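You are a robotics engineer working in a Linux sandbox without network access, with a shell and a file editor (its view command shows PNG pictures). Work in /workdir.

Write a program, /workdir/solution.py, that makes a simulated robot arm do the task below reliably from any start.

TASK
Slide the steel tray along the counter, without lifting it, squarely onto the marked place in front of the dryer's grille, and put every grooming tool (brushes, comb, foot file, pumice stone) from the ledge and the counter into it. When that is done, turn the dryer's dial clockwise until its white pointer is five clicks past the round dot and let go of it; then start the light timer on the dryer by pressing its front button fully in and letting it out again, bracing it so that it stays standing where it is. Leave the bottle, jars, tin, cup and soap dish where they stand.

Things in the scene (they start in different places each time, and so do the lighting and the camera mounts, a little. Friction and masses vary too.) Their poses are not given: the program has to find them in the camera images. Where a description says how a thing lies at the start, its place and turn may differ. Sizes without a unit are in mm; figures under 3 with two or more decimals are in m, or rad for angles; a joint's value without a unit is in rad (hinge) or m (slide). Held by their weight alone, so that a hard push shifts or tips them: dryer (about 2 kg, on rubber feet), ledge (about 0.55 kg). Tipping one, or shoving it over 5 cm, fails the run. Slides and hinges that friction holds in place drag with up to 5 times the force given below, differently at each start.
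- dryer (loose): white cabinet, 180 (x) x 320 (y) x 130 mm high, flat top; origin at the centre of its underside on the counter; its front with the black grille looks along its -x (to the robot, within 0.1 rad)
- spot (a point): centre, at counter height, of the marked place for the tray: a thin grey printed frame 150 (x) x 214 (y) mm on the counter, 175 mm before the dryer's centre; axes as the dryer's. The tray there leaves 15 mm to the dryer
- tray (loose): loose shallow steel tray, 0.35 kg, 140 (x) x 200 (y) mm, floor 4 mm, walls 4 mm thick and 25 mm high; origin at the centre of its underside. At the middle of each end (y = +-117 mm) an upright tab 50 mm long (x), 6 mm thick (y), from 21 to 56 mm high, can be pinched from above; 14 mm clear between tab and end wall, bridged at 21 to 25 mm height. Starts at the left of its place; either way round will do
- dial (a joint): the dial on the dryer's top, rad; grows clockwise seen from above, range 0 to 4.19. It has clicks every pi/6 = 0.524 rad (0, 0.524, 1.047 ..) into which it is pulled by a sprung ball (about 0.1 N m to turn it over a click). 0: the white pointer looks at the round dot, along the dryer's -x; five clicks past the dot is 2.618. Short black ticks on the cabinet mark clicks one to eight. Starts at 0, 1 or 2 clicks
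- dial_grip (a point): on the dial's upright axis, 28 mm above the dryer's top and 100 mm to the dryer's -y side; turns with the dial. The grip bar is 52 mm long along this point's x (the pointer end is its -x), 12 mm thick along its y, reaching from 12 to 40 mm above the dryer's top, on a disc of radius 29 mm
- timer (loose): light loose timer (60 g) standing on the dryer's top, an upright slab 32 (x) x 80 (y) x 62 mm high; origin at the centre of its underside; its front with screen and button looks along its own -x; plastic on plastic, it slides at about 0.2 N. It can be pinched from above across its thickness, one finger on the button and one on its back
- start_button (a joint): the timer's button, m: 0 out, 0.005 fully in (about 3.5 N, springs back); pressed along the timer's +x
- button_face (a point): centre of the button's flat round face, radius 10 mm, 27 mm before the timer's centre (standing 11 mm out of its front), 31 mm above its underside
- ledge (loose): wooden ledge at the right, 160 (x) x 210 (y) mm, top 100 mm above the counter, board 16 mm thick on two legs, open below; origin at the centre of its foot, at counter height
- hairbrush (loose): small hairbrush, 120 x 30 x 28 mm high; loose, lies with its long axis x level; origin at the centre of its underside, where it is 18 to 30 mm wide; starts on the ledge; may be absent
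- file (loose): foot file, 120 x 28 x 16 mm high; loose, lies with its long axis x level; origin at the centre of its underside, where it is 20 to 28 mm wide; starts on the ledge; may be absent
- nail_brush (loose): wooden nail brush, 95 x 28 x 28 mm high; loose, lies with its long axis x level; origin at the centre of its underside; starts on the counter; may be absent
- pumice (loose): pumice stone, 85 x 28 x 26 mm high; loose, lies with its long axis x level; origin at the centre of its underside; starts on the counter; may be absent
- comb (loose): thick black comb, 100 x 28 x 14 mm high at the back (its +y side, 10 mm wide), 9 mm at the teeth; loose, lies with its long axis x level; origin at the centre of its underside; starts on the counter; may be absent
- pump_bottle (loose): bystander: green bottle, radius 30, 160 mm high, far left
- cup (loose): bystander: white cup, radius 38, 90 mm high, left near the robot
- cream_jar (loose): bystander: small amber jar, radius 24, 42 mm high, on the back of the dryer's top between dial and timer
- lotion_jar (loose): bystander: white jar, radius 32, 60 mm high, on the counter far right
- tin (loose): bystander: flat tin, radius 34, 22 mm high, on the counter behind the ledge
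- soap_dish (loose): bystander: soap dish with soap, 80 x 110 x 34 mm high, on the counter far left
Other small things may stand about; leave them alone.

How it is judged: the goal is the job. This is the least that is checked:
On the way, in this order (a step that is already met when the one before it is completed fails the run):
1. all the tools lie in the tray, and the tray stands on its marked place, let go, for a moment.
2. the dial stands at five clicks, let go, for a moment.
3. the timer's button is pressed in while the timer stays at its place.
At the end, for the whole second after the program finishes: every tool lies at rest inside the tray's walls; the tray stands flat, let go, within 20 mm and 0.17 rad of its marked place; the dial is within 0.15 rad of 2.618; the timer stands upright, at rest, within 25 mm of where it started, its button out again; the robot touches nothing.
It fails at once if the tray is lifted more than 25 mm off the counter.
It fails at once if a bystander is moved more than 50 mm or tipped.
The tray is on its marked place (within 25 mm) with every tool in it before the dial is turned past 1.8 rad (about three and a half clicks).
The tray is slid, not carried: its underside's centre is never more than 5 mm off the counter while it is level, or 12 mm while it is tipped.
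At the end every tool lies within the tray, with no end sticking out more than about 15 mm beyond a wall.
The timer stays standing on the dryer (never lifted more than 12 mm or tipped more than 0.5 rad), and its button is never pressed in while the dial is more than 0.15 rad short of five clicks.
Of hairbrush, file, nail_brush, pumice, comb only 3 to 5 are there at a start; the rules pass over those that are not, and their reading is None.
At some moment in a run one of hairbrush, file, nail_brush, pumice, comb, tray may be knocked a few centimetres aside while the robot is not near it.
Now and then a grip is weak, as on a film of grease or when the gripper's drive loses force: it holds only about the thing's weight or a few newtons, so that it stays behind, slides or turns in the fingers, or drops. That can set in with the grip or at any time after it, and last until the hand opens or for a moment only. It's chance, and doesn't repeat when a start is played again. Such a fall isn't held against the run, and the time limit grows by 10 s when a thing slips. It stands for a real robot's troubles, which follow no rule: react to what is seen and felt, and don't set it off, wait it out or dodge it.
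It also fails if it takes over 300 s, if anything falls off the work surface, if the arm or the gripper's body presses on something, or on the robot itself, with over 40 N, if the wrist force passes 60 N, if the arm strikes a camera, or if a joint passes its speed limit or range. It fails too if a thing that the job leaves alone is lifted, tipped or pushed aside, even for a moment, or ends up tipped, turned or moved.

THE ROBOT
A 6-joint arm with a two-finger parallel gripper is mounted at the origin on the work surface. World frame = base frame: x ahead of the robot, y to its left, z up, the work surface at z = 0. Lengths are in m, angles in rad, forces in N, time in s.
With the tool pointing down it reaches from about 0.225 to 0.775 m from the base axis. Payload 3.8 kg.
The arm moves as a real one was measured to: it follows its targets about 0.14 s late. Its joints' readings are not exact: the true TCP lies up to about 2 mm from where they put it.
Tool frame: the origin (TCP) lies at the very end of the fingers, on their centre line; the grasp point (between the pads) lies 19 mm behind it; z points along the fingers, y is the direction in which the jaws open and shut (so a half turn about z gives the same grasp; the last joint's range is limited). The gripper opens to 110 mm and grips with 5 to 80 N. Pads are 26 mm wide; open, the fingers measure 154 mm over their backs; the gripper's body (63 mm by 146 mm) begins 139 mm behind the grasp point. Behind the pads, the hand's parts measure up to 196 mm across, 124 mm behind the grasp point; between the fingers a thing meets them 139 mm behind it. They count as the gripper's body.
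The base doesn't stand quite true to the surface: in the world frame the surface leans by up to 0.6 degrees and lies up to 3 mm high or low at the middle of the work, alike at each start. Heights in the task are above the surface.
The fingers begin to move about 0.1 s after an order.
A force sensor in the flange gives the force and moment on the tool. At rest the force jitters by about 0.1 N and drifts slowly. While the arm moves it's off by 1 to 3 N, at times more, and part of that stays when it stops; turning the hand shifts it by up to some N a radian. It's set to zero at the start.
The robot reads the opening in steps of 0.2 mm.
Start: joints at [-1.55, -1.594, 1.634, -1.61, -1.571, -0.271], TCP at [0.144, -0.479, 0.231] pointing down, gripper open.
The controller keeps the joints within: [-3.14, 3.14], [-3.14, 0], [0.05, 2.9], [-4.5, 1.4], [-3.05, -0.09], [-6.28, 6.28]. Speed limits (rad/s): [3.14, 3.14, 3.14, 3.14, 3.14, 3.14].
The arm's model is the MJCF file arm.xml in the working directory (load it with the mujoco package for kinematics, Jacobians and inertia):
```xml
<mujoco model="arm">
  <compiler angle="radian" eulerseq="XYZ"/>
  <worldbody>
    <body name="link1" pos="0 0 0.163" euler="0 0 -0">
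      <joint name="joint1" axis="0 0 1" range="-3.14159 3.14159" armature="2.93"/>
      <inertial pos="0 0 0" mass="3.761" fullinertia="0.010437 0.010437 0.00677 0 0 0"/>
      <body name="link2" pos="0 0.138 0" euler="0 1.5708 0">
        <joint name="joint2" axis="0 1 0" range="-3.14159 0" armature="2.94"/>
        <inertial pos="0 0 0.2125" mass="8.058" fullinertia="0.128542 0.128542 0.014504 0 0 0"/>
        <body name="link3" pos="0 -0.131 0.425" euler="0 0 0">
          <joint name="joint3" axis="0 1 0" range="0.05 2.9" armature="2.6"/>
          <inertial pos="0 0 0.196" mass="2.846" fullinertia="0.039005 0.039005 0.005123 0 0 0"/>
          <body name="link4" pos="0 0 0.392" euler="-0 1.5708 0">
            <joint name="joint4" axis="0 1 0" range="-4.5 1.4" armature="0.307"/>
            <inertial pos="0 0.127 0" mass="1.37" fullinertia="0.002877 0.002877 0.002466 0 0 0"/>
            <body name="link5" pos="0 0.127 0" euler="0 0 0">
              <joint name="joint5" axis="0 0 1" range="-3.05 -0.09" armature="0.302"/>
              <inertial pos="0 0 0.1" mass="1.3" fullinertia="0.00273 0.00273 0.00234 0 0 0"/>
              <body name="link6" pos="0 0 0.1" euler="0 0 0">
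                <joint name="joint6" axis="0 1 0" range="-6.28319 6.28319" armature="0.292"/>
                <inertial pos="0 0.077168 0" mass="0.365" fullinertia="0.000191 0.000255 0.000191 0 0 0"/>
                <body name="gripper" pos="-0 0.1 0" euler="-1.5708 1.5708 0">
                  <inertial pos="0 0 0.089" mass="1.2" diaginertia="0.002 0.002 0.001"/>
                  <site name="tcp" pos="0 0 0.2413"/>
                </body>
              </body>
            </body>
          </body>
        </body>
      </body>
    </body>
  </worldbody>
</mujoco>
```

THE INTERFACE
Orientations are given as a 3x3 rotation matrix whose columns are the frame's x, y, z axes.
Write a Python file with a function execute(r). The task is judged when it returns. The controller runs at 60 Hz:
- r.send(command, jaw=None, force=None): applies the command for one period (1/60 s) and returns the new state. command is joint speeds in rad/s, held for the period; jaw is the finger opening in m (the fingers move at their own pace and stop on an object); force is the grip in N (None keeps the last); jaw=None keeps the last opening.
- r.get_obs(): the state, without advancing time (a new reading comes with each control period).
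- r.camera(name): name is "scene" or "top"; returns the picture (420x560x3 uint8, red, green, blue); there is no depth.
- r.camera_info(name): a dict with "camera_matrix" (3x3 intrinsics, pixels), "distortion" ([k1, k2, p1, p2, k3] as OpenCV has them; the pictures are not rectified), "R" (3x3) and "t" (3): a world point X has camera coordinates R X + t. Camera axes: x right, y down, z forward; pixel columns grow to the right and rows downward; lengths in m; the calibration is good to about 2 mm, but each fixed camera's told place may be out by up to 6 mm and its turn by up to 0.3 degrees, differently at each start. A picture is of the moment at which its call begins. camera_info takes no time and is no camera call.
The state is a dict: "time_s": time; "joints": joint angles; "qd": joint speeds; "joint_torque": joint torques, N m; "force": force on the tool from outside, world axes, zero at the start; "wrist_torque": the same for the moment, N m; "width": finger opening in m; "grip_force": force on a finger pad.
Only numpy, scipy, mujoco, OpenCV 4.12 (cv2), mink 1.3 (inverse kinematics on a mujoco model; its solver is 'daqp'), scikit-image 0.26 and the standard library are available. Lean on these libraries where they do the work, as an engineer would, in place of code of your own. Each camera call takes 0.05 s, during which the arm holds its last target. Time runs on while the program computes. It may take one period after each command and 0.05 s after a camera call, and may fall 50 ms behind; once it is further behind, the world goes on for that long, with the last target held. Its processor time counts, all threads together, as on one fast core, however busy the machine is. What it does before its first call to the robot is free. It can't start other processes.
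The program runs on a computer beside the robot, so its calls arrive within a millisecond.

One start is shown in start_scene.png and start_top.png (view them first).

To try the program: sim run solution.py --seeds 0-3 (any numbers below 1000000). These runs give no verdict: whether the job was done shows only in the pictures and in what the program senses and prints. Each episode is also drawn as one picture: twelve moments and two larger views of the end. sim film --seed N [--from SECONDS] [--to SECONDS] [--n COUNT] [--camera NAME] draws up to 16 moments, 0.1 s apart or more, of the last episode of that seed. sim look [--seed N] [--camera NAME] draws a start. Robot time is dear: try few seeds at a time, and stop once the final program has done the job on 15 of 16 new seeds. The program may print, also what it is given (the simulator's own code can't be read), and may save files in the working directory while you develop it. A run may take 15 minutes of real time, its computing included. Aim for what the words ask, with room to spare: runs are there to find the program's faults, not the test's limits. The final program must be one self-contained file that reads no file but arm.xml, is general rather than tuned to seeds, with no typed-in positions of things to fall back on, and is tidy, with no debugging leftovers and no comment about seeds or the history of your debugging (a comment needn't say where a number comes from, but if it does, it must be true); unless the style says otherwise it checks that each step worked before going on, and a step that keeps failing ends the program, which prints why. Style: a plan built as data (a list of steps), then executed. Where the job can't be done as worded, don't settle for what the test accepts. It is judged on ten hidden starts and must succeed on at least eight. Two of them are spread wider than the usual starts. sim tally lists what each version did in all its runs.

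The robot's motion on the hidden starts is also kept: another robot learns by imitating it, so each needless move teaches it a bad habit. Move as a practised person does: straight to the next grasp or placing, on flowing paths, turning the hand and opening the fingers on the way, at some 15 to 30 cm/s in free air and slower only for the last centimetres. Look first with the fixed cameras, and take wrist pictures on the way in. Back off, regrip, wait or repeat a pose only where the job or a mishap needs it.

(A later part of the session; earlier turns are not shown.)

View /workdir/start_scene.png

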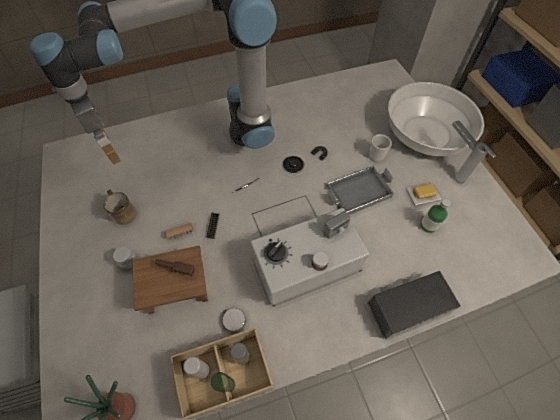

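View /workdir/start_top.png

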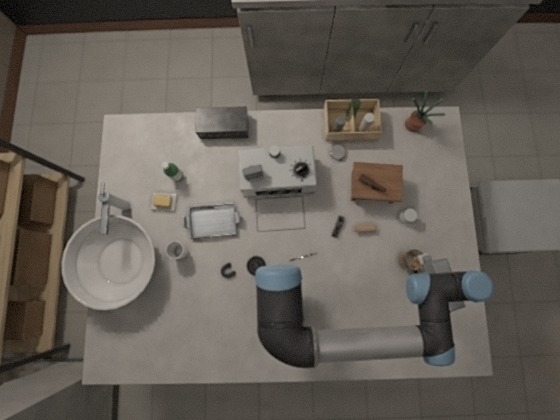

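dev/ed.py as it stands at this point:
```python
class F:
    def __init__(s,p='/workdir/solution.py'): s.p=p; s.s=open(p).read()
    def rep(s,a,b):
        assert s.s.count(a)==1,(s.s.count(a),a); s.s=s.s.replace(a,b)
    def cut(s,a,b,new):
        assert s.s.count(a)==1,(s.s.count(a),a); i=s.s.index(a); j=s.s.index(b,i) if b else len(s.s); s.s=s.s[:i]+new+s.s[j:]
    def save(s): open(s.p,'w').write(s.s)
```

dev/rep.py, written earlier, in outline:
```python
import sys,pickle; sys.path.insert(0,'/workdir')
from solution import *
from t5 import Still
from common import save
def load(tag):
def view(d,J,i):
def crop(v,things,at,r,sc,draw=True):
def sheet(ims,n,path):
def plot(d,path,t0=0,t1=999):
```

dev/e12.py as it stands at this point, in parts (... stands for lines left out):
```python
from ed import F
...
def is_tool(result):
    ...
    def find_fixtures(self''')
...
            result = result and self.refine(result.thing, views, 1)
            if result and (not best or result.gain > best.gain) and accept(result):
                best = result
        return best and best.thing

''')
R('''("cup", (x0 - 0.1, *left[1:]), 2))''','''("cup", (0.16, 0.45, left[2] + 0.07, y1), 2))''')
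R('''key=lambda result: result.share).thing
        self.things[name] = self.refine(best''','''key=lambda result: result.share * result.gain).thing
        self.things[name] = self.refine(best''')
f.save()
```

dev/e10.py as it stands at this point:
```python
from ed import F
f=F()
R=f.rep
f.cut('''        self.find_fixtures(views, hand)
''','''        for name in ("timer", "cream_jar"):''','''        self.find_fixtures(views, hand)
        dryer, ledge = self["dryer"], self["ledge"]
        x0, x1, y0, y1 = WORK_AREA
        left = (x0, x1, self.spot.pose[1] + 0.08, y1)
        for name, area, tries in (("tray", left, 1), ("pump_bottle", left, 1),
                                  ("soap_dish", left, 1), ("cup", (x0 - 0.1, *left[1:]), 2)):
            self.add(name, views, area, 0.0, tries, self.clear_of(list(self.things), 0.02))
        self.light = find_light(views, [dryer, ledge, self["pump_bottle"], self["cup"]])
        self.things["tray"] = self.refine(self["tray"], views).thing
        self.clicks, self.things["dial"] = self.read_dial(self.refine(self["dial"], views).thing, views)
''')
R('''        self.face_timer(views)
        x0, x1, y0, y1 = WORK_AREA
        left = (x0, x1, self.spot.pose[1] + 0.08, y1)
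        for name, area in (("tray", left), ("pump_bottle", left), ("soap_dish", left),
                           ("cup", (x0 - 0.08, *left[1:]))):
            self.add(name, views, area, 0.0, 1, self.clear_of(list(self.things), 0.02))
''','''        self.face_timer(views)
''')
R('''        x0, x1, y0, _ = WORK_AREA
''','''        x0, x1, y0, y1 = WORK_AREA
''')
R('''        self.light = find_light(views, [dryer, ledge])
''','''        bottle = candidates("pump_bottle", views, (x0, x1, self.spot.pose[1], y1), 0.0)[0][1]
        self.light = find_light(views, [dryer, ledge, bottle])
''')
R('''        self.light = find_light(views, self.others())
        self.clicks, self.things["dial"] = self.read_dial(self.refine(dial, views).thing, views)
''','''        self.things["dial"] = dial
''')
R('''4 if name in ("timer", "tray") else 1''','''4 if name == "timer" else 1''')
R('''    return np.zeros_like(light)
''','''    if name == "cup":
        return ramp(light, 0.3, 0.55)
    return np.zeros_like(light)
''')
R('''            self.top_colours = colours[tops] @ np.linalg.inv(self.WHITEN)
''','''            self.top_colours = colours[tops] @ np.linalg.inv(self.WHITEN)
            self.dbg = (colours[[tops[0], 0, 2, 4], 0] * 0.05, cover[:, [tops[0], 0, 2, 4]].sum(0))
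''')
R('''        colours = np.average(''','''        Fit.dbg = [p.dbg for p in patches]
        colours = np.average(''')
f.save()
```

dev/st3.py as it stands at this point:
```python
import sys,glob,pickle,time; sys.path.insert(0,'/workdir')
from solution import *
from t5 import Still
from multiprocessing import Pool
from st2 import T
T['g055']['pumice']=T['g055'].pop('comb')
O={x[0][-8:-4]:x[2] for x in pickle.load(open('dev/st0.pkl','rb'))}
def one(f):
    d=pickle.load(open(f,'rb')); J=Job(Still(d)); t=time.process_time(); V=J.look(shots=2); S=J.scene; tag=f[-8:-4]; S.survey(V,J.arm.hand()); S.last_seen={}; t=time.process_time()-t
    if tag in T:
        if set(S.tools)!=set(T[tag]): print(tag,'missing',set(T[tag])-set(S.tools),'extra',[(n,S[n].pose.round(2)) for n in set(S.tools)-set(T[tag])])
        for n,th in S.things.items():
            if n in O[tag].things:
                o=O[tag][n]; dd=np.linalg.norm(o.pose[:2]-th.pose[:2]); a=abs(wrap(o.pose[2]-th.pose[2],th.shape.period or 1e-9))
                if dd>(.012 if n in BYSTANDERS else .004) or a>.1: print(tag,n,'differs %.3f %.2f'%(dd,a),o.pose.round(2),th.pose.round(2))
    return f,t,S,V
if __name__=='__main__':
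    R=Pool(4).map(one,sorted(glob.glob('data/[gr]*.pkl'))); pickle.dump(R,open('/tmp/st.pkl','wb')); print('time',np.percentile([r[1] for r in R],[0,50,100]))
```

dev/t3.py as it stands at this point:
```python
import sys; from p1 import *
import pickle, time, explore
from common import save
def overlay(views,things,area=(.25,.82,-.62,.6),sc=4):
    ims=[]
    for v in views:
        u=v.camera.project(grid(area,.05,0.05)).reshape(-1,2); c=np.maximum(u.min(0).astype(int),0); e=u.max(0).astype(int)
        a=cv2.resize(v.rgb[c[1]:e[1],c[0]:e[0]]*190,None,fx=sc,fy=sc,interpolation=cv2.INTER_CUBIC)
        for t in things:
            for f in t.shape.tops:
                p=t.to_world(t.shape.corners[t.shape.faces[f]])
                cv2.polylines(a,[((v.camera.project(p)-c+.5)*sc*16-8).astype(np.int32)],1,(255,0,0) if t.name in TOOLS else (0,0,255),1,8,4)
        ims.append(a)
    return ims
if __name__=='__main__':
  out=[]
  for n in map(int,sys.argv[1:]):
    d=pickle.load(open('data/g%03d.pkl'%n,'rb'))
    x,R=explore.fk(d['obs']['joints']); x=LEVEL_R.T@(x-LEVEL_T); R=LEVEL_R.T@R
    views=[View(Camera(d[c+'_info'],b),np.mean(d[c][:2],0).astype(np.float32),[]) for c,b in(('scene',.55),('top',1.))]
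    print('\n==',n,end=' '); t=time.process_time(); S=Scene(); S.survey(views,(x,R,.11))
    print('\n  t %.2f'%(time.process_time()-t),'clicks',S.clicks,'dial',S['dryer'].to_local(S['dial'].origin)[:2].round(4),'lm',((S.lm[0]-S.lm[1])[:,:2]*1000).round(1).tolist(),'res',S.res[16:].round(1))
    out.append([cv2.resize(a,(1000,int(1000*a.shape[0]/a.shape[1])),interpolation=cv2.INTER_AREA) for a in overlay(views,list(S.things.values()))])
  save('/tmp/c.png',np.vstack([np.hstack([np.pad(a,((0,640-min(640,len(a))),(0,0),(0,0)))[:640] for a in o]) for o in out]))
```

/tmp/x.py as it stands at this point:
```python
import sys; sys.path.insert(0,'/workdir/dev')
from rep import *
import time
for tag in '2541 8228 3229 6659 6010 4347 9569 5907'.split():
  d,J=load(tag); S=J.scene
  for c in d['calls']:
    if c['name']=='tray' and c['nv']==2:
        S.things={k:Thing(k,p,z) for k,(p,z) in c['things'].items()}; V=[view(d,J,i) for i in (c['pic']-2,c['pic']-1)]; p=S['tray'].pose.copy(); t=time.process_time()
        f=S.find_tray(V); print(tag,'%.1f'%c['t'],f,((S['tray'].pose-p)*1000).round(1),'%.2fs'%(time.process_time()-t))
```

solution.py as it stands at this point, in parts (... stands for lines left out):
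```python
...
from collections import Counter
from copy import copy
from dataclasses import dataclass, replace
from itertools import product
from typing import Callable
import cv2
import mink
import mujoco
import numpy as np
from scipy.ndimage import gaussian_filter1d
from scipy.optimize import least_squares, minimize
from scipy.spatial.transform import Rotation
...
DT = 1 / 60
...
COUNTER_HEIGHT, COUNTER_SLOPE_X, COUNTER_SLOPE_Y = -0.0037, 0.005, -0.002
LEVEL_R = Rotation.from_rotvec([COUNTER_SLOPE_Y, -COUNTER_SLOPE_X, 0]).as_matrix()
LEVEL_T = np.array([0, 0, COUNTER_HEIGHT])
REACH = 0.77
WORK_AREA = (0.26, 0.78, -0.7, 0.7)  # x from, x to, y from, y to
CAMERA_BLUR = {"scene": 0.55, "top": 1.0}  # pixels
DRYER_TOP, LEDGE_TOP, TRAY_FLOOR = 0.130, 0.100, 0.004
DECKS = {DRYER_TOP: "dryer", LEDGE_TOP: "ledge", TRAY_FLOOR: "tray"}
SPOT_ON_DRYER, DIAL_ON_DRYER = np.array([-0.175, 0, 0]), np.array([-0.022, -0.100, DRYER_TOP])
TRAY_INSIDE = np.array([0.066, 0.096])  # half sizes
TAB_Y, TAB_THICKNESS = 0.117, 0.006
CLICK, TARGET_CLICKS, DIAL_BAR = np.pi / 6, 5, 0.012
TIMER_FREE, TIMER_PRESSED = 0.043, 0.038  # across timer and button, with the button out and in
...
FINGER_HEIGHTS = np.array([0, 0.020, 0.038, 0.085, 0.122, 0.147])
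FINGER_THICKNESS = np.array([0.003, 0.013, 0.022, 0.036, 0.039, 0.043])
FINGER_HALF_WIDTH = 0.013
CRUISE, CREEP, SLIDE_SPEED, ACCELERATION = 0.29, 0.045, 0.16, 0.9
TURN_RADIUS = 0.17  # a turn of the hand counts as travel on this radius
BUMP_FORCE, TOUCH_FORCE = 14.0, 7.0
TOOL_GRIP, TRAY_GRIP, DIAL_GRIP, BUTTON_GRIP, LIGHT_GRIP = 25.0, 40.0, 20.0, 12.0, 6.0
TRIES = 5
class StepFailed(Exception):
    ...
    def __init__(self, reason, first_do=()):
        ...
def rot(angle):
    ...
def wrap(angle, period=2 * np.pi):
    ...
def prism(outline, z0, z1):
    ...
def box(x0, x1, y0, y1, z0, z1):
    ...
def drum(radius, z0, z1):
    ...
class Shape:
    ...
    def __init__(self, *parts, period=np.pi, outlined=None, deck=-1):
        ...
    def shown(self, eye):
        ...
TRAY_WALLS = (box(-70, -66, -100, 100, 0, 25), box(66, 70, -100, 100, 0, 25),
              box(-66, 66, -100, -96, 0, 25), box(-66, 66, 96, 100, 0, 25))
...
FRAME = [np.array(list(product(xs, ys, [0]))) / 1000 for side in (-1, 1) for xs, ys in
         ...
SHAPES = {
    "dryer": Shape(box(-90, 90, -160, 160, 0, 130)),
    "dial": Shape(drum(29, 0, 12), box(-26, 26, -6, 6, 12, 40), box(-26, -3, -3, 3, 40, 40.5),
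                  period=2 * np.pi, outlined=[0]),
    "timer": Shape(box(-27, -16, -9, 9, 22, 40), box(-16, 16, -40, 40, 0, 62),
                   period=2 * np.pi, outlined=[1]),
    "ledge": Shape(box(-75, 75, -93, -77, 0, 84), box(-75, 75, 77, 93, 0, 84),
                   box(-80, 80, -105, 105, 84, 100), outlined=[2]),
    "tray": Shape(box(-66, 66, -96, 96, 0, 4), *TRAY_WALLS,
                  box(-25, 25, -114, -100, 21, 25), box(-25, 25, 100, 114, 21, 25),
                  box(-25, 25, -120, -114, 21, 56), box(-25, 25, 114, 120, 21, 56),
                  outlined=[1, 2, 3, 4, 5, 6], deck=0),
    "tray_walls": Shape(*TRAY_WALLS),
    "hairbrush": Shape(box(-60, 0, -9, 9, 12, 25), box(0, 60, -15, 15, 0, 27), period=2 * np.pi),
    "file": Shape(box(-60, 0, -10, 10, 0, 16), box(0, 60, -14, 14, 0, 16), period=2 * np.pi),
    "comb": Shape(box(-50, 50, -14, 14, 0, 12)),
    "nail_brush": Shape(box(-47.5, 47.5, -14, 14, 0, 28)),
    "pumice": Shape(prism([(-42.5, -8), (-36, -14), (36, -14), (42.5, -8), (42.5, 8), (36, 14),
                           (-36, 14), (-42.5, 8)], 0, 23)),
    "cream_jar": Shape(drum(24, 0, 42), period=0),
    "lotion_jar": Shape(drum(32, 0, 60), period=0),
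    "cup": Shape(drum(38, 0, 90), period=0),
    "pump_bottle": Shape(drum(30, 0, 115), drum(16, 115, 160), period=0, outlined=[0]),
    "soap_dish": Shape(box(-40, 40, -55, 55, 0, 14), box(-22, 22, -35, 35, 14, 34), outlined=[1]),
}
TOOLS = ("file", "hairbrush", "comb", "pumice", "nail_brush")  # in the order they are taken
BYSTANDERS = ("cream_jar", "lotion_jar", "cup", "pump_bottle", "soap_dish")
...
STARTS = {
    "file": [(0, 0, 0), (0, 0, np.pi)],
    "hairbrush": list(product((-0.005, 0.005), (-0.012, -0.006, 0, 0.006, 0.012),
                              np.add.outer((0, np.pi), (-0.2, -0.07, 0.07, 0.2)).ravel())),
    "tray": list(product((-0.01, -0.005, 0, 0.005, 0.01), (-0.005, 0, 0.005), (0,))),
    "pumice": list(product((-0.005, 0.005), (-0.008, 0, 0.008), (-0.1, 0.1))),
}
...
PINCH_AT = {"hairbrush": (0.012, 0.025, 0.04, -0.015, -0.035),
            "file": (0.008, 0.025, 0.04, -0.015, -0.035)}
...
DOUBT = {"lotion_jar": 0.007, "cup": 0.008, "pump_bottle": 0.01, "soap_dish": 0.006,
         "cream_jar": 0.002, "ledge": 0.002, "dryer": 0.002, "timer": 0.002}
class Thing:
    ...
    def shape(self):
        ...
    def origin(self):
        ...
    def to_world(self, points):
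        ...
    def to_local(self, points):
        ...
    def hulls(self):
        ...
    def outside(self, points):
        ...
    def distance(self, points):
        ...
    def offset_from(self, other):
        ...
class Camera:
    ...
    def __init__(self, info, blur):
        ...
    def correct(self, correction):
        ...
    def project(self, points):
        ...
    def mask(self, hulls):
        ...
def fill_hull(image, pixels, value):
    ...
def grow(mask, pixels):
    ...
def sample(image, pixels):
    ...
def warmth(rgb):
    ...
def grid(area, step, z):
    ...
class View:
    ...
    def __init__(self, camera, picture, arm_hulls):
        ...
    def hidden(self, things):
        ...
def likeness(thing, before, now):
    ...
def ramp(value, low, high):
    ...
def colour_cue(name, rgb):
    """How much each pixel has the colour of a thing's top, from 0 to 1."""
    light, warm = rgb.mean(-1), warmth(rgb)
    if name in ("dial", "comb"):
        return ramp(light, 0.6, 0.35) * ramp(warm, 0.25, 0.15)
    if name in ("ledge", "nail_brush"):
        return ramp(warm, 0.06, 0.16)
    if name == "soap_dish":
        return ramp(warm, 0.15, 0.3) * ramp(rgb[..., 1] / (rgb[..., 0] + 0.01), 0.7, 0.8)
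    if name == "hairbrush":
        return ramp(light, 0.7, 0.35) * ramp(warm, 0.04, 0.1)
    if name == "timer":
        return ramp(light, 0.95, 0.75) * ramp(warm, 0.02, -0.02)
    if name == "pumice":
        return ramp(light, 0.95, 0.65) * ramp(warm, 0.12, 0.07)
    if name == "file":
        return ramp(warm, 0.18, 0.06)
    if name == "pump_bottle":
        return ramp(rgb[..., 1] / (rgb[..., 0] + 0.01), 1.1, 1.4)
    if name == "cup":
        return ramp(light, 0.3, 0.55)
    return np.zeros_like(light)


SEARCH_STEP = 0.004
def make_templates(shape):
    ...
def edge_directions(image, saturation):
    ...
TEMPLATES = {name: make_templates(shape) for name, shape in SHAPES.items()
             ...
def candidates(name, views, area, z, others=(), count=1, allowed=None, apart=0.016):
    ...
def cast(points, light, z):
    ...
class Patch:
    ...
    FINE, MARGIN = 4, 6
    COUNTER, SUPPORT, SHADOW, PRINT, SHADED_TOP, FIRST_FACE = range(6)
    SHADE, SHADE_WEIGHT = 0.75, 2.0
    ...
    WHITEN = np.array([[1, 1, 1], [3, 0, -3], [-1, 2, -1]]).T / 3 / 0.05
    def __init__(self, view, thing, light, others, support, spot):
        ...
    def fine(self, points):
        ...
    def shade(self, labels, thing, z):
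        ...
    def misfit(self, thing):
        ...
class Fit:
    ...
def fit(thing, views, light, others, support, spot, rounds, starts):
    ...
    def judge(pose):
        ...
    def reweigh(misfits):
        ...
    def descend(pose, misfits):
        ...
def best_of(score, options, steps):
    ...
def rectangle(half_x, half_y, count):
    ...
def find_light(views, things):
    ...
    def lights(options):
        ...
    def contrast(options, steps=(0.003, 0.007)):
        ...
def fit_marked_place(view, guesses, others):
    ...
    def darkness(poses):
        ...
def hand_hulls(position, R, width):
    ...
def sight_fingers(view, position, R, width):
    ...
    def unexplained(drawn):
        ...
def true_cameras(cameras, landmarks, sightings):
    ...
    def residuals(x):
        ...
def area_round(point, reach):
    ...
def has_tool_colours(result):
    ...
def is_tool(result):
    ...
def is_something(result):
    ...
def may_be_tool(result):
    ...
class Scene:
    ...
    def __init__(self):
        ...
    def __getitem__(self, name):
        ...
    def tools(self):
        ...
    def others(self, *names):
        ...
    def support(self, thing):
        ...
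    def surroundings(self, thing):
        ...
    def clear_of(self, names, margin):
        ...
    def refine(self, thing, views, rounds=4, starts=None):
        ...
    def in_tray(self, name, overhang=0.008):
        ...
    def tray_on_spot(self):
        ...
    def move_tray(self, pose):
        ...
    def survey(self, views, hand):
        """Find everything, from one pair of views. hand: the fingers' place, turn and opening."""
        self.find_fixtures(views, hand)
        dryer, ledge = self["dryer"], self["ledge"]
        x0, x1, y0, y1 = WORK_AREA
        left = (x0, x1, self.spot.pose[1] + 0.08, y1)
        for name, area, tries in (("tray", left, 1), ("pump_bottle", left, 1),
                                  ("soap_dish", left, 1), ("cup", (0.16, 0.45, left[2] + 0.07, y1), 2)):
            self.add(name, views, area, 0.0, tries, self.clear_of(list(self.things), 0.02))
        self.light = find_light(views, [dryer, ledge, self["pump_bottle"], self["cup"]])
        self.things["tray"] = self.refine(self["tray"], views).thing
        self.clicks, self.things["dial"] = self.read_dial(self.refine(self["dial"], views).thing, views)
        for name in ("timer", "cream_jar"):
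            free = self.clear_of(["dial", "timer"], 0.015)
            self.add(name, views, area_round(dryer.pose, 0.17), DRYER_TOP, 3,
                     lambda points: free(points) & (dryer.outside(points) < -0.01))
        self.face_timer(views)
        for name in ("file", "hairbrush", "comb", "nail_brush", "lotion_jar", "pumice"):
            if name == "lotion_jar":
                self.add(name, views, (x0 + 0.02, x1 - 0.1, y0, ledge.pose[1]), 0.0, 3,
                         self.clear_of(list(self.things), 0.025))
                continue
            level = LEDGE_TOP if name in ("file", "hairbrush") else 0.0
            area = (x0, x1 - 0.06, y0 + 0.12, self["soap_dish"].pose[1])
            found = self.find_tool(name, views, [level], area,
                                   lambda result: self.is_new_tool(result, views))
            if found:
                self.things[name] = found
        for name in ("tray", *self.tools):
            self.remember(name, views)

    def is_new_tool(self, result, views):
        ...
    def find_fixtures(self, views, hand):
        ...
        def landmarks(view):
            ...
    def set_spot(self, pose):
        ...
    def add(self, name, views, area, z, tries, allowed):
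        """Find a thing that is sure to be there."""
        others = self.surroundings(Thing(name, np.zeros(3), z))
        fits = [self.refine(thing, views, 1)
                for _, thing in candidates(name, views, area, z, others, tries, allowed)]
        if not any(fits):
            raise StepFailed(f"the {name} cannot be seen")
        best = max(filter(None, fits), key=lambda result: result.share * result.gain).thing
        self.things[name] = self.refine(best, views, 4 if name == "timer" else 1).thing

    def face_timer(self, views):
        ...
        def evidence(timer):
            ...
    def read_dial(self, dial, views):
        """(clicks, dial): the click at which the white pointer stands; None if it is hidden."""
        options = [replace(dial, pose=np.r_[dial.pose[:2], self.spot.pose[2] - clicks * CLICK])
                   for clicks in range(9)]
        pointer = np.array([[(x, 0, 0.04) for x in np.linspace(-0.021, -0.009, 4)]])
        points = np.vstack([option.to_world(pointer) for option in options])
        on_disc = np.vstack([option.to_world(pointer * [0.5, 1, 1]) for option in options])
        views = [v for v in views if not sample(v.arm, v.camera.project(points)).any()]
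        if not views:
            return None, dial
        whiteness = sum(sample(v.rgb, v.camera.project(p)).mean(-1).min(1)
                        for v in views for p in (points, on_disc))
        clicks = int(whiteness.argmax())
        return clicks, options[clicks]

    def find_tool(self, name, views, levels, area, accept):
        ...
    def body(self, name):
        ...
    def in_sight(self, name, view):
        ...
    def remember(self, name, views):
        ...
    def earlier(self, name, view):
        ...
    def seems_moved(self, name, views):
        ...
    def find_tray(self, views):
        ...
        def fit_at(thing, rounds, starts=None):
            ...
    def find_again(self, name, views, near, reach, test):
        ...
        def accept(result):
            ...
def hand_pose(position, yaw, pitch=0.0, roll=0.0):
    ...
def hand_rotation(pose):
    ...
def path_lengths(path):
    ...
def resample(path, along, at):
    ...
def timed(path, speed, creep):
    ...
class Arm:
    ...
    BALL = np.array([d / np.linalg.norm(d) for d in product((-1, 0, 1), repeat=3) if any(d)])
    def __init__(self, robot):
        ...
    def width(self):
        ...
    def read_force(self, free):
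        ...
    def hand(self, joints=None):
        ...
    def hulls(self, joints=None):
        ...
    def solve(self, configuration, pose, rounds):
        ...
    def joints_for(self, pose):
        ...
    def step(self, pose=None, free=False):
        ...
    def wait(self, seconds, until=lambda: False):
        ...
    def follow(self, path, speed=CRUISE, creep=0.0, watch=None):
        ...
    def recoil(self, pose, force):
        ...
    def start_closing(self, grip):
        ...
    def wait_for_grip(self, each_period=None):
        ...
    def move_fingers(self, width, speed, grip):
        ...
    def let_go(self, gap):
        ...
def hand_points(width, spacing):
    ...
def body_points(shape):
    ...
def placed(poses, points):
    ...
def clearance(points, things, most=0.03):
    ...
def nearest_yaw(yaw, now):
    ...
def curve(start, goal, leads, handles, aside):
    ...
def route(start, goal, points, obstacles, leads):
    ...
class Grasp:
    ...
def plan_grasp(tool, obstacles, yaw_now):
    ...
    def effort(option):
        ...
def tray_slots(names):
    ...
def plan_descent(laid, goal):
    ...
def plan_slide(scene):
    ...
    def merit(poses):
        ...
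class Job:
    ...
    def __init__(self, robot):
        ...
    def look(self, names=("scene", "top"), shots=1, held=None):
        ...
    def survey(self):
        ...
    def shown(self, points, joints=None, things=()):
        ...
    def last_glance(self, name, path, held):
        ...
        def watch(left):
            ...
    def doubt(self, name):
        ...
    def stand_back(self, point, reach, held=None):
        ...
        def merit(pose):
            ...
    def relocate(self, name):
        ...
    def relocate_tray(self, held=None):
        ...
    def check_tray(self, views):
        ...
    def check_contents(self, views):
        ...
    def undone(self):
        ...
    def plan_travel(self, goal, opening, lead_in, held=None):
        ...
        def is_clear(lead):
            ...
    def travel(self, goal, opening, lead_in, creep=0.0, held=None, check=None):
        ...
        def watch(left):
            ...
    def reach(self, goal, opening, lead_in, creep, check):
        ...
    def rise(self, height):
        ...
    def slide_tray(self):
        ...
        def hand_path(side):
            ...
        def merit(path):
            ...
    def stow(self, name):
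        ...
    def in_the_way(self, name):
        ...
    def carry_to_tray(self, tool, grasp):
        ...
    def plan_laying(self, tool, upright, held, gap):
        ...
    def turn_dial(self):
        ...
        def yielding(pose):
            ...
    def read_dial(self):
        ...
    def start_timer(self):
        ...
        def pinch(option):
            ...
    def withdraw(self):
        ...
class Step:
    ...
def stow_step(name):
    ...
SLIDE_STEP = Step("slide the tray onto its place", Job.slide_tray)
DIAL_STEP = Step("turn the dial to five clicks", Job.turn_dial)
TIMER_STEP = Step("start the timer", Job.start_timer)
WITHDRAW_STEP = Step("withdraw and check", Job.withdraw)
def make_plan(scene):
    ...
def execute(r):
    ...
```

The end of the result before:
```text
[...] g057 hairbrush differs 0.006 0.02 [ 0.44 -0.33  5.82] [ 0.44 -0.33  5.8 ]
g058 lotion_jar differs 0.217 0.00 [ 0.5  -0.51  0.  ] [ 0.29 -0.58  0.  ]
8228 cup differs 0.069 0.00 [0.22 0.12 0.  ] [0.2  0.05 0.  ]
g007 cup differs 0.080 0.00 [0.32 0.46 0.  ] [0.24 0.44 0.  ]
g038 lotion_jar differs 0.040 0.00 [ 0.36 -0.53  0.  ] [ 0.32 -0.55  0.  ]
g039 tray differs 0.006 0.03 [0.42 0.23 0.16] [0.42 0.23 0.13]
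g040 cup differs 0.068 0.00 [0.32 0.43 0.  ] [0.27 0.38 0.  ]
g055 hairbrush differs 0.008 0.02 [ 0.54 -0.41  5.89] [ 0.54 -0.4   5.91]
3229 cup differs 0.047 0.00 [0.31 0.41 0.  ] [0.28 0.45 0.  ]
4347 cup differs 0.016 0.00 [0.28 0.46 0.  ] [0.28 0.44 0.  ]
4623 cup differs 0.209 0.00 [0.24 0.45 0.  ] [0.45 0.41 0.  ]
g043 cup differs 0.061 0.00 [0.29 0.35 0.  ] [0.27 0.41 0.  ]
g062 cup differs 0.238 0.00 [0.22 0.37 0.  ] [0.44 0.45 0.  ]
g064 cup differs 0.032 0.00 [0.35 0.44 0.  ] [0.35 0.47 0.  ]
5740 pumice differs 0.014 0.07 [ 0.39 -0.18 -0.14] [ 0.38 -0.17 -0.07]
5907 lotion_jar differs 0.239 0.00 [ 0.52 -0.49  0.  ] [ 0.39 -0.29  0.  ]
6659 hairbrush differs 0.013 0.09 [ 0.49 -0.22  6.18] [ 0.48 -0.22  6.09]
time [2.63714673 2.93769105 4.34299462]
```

```bash
cd /workdir && export OPENBLAS_NUM_THREADS=1 OMP_NUM_THREADS=1; cd dev; cat > e13.py <<'E'
from ed import F
f=F()
R=f.rep
R("key=lambda result: result.share * result.gain)","key=lambda result: result.share)")
R('''        for name, area, tries in (("tray", left, 1), ("pump_bottle", left, 1),
                                  ("soap_dish", left, 1), ("cup", (0.16, 0.45, left[2] + 0.07, y1), 2)):
            self.add(name, views, area, 0.0, tries, self''','''        for name, area in (("tray", left), ("pump_bottle", left), ("soap_dish", left),
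                           ("cup", (0.16, 0.45, 0.17, y1))):
            self.add(name, views, area, 0.0, 1, self''')
R("(x0 + 0.02, x1 - 0.1, y0, ledge.pose[1])","(x0 + 0.04, x1 - 0.1, y0, ledge.pose[1])")
R('''    if name == "cup":
        return ramp(light, 0.3, 0.55)
''','')
f.save()
E
python e13.py; cd ..; python dev/st3.py; cat > dev/cr.py <<'E'
import sys,pickle; sys.path.insert(0,'/workdir')
from rep import *
R={x[0][-8:-4]:x for x in pickle.load(open('/tmp/st.pkl','rb'))}; ims=[]
for a in sys.argv[1:]:
    t,n=a.split(':'); _,_,S,V=R[t]; r,sc=(40,6) if n in('tray','ledge','cup','lotion_jar') else (24,10) if n!='dial' else (16,15)
    for v in V:
        im=crop(v,[S[n]],S[n].origin+[0,0,S[n].shape.height/2],r,sc); cv2.putText(im,a,(3,15),0,.6,(255,255,0),2); ims.append(im)
sheet(ims,4,'/tmp/c.png')
E
python dev/cr.py g012:dial 5740:pumice g050:tray g039:tray 6659:hairbrush g055:hairbrush g057:hairbrush g038:lotion_jar
```

View /tmp/c.png

```text
g000 pump_bottle differs 0.017 0.00 [0.58 0.45 0.  ] [0.6  0.44 0.  ]
g038 lotion_jar differs 0.041 0.00 [ 0.36 -0.53  0.  ] [ 0.32 -0.55  0.  ]
g039 tray differs 0.006 0.03 [0.42 0.23 0.16] [0.42 0.23 0.13]
g057 hairbrush differs 0.006 0.02 [ 0.44 -0.33  5.82] [ 0.44 -0.33  5.8 ]
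g057 pumice differs 0.004 0.05 [ 0.31 -0.34  0.  ] [ 0.3  -0.34  0.05]
8228 cup differs 0.323 0.00 [0.22 0.12 0.  ] [0.28 0.44 0.  ]
g033 cup differs 0.316 0.00 [0.29 0.1  0.  ] [0.28 0.42 0.  ]
g035 timer differs 0.006 3.03 [0.64 0.16 0.38] [0.63 0.16 3.41]
g055 hairbrush differs 0.008 0.02 [ 0.54 -0.41  5.89] [ 0.54 -0.4   5.91]
g012 dial differs 0.001 0.52 [ 0.64 -0.17  0.02] [ 0.64 -0.17 -0.5 ]
g048 cup differs 0.344 0.00 [0.29 0.1  0.  ] [0.31 0.44 0.  ]
g050 tray differs 0.006 0.01 [0.42 0.2  0.06] [0.42 0.19 0.06]
g051 cup differs 0.339 0.00 [0.29 0.1  0.  ] [0.31 0.44 0.  ]
5740 pumice differs 0.015 0.07 [ 0.39 -0.18 -0.14] [ 0.38 -0.17 -0.07]
6659 hairbrush differs 0.013 0.09 [ 0.49 -0.22  6.18] [ 0.48 -0.22  6.09]
time [2.55430901 3.03158879 4.07137524]
```

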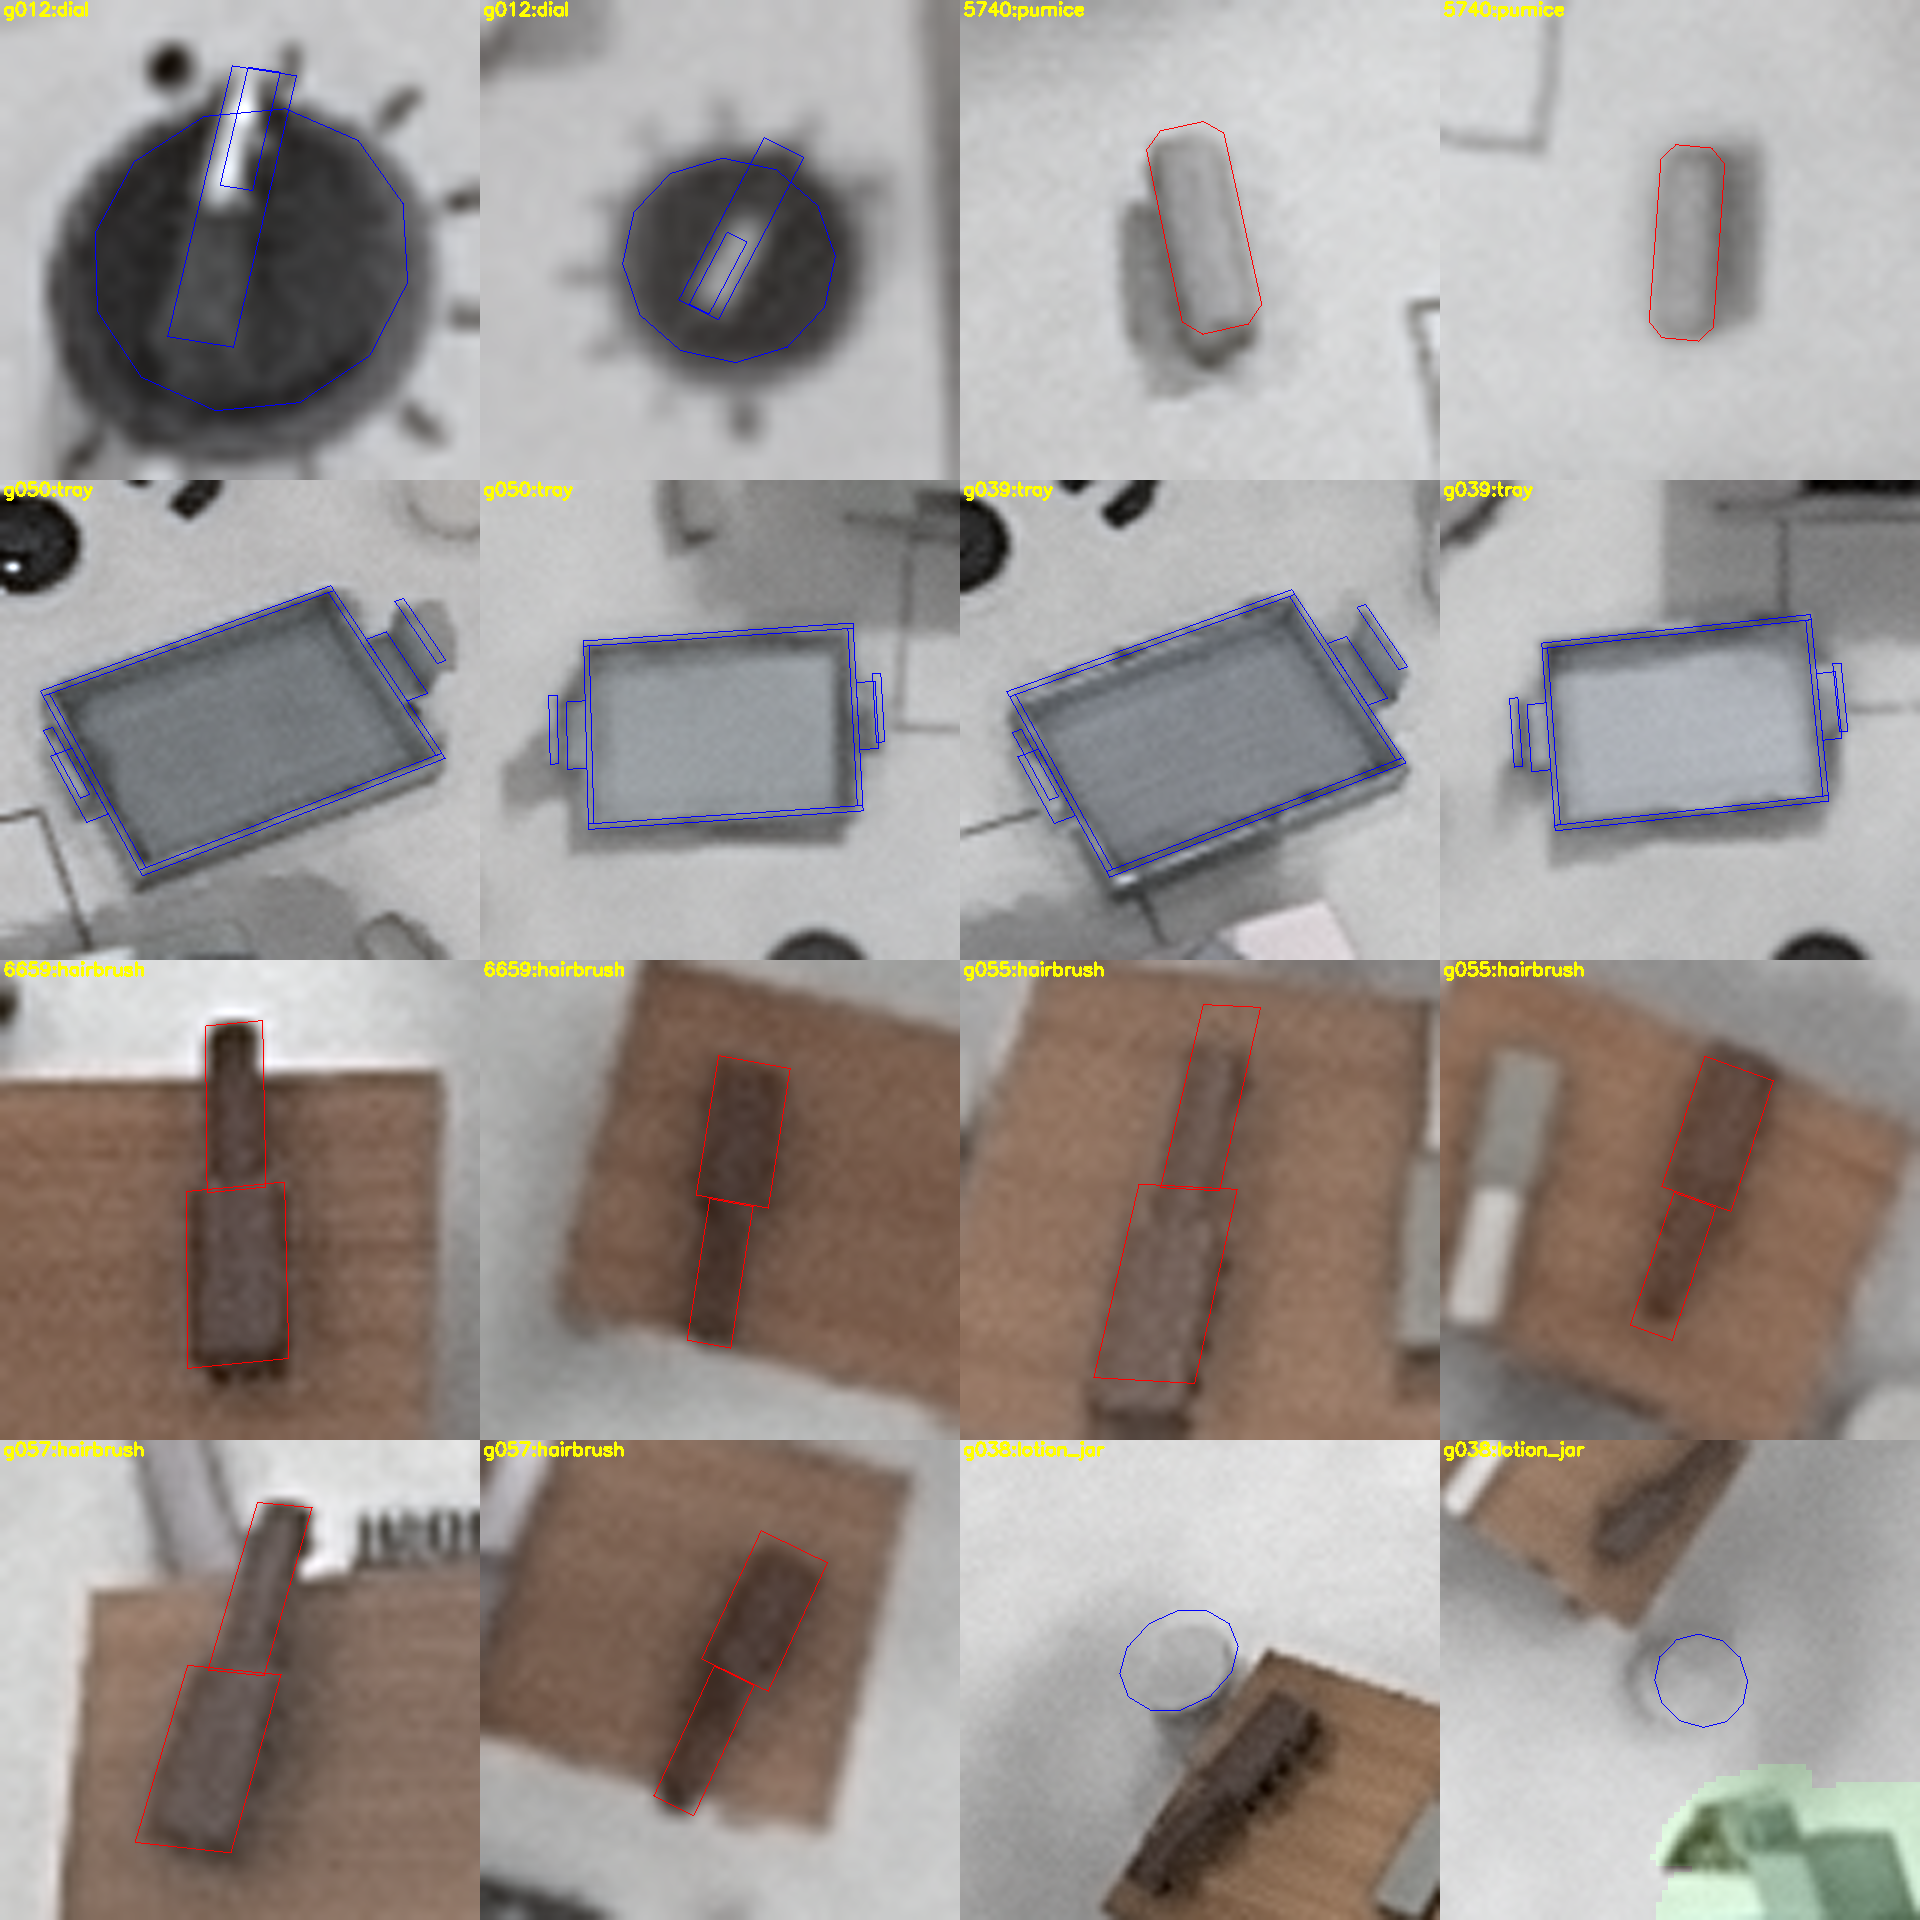

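```bash
cd /workdir && export OPENBLAS_NUM_THREADS=1 OMP_NUM_THREADS=1; cd dev; cat > e14.py <<'E'
from ed import F
f=F()
R=f.rep
f.cut('''        pointer = np.array([[(x, 0, 0.04)''','''        return clicks, options[clicks]''','''        pointer = [(x, 0, 0.04) for x in np.linspace(-0.021, -0.002, 6)]
        shifts = np.array(list(product(*[np.linspace(-0.003, 0.003, 5)] * 2, [0])))
        lines = np.vstack([option.to_world(pointer) + shifts[:, None] for option in options])
        views = [view for view in views if not sample(view.arm, view.camera.project(lines)).any()]
        if not views:
            return None, dial
        whiteness = sum(sample(view.rgb, view.camera.project(lines)).mean(-1).min(1)
                        .reshape(len(options), -1).max(1) for view in views)
        clicks = int(whiteness.argmax())
        Scene.dbg = whiteness
''')
f.save()
E
python e14.py; cd ..; cat > /tmp/h.py <<'E'
import sys,pickle,time; sys.path.insert(0,'/workdir'); sys.path.insert(0,'/workdir/dev')
from rep import *
R=pickle.load(open('/tmp/st.pkl','rb')); M=[]
for f,_,S,V in R:
    row=[]
    for vs in(V,V[:1],V[1:]):
        c,_=S.read_dial(S['dial'],vs); w=np.sort(Scene.dbg); row+=[c,round(float(w[-2]/w[-1]),2)]
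    M.append(row)
    if row[0]!=S.clicks or len(set(row[::2]))>1 or row[1]>.8: print(f[-8:-4],S.clicks,row)
print(np.median(M,0))
for tag in '2541 8228 3229 6659 6010 4347 9569 5907'.split():
    d,J=load(tag); i=len(d['P'])-4; V=[view(d,J,i),view(d,J,i+1)]; print(tag,J.scene.read_dial(J.scene['dial'],V)[0],Scene.dbg.round(2))
ims=[]
for f,_,S,V in R:
    if 'hairbrush' in S.things and f[-8]=='g':
        t=S['hairbrush']; v=V[0]; a=crop(v,[t],t.origin+[0,0,.02],24,5)*1.5; cv2.putText(a,f[-8:-4],(3,15),0,.5,(255,255,0)); ims.append(a)
        if f[-8:-4]=='g055': print([(round(dx,3),int(S.refine(t,V,0,[(dx,0,0)]).gain),int(S.refine(t,V,2,[(dx,0,0)]).gain)) for dx in np.arange(-.004,.021,.004)])
sheet(ims,8,'/tmp/c.png')
E
python /tmp/h.py
```

View /tmp/c.png

```text
g052 2 [1, 0.8, 1, 0.86, 1, 0.74]
g066 2 [2, 0.69, 2, 0.52, 3, 1.0]
[1.   0.58 1.   0.52 1.   0.7 ]
2541 5 [0.42 0.34 0.35 0.37 0.35 0.9  0.4  0.16 0.18]
8228 5 [0.47 0.4  0.41 0.42 0.39 1.28 0.25 0.31 0.33]
3229 5 [0.29 0.19 0.2  0.17 0.28 1.1  0.21 0.22 0.26]
6659 5 [0.32 0.21 0.24 0.26 0.25 0.9  0.25 0.12 0.15]
6010 5 [0.41 0.34 0.32 0.3  0.33 1.05 0.23 0.18 0.18]
4347 5 [0.24 0.18 0.13 0.14 0.13 0.88 0.14 0.11 0.14]
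9569 5 [0.34 0.18 0.18 0.2  0.23 0.94 0.23 0.11 0.23]
5907 5 [0.5  0.43 0.43 0.43 0.42 1.08 0.33 0.3  0.32]
[(np.float64(-0.004), 1174, 1211), (np.float64(0.0), 1212, 1212), (np.float64(0.004), 1204, 1208), (np.float64(0.008), 1213, 1234), (np.float64(0.012), 1156, 1233), (np.float64(0.016), 1070, 1234), (np.float64(0.02), 991, 1232)]
```

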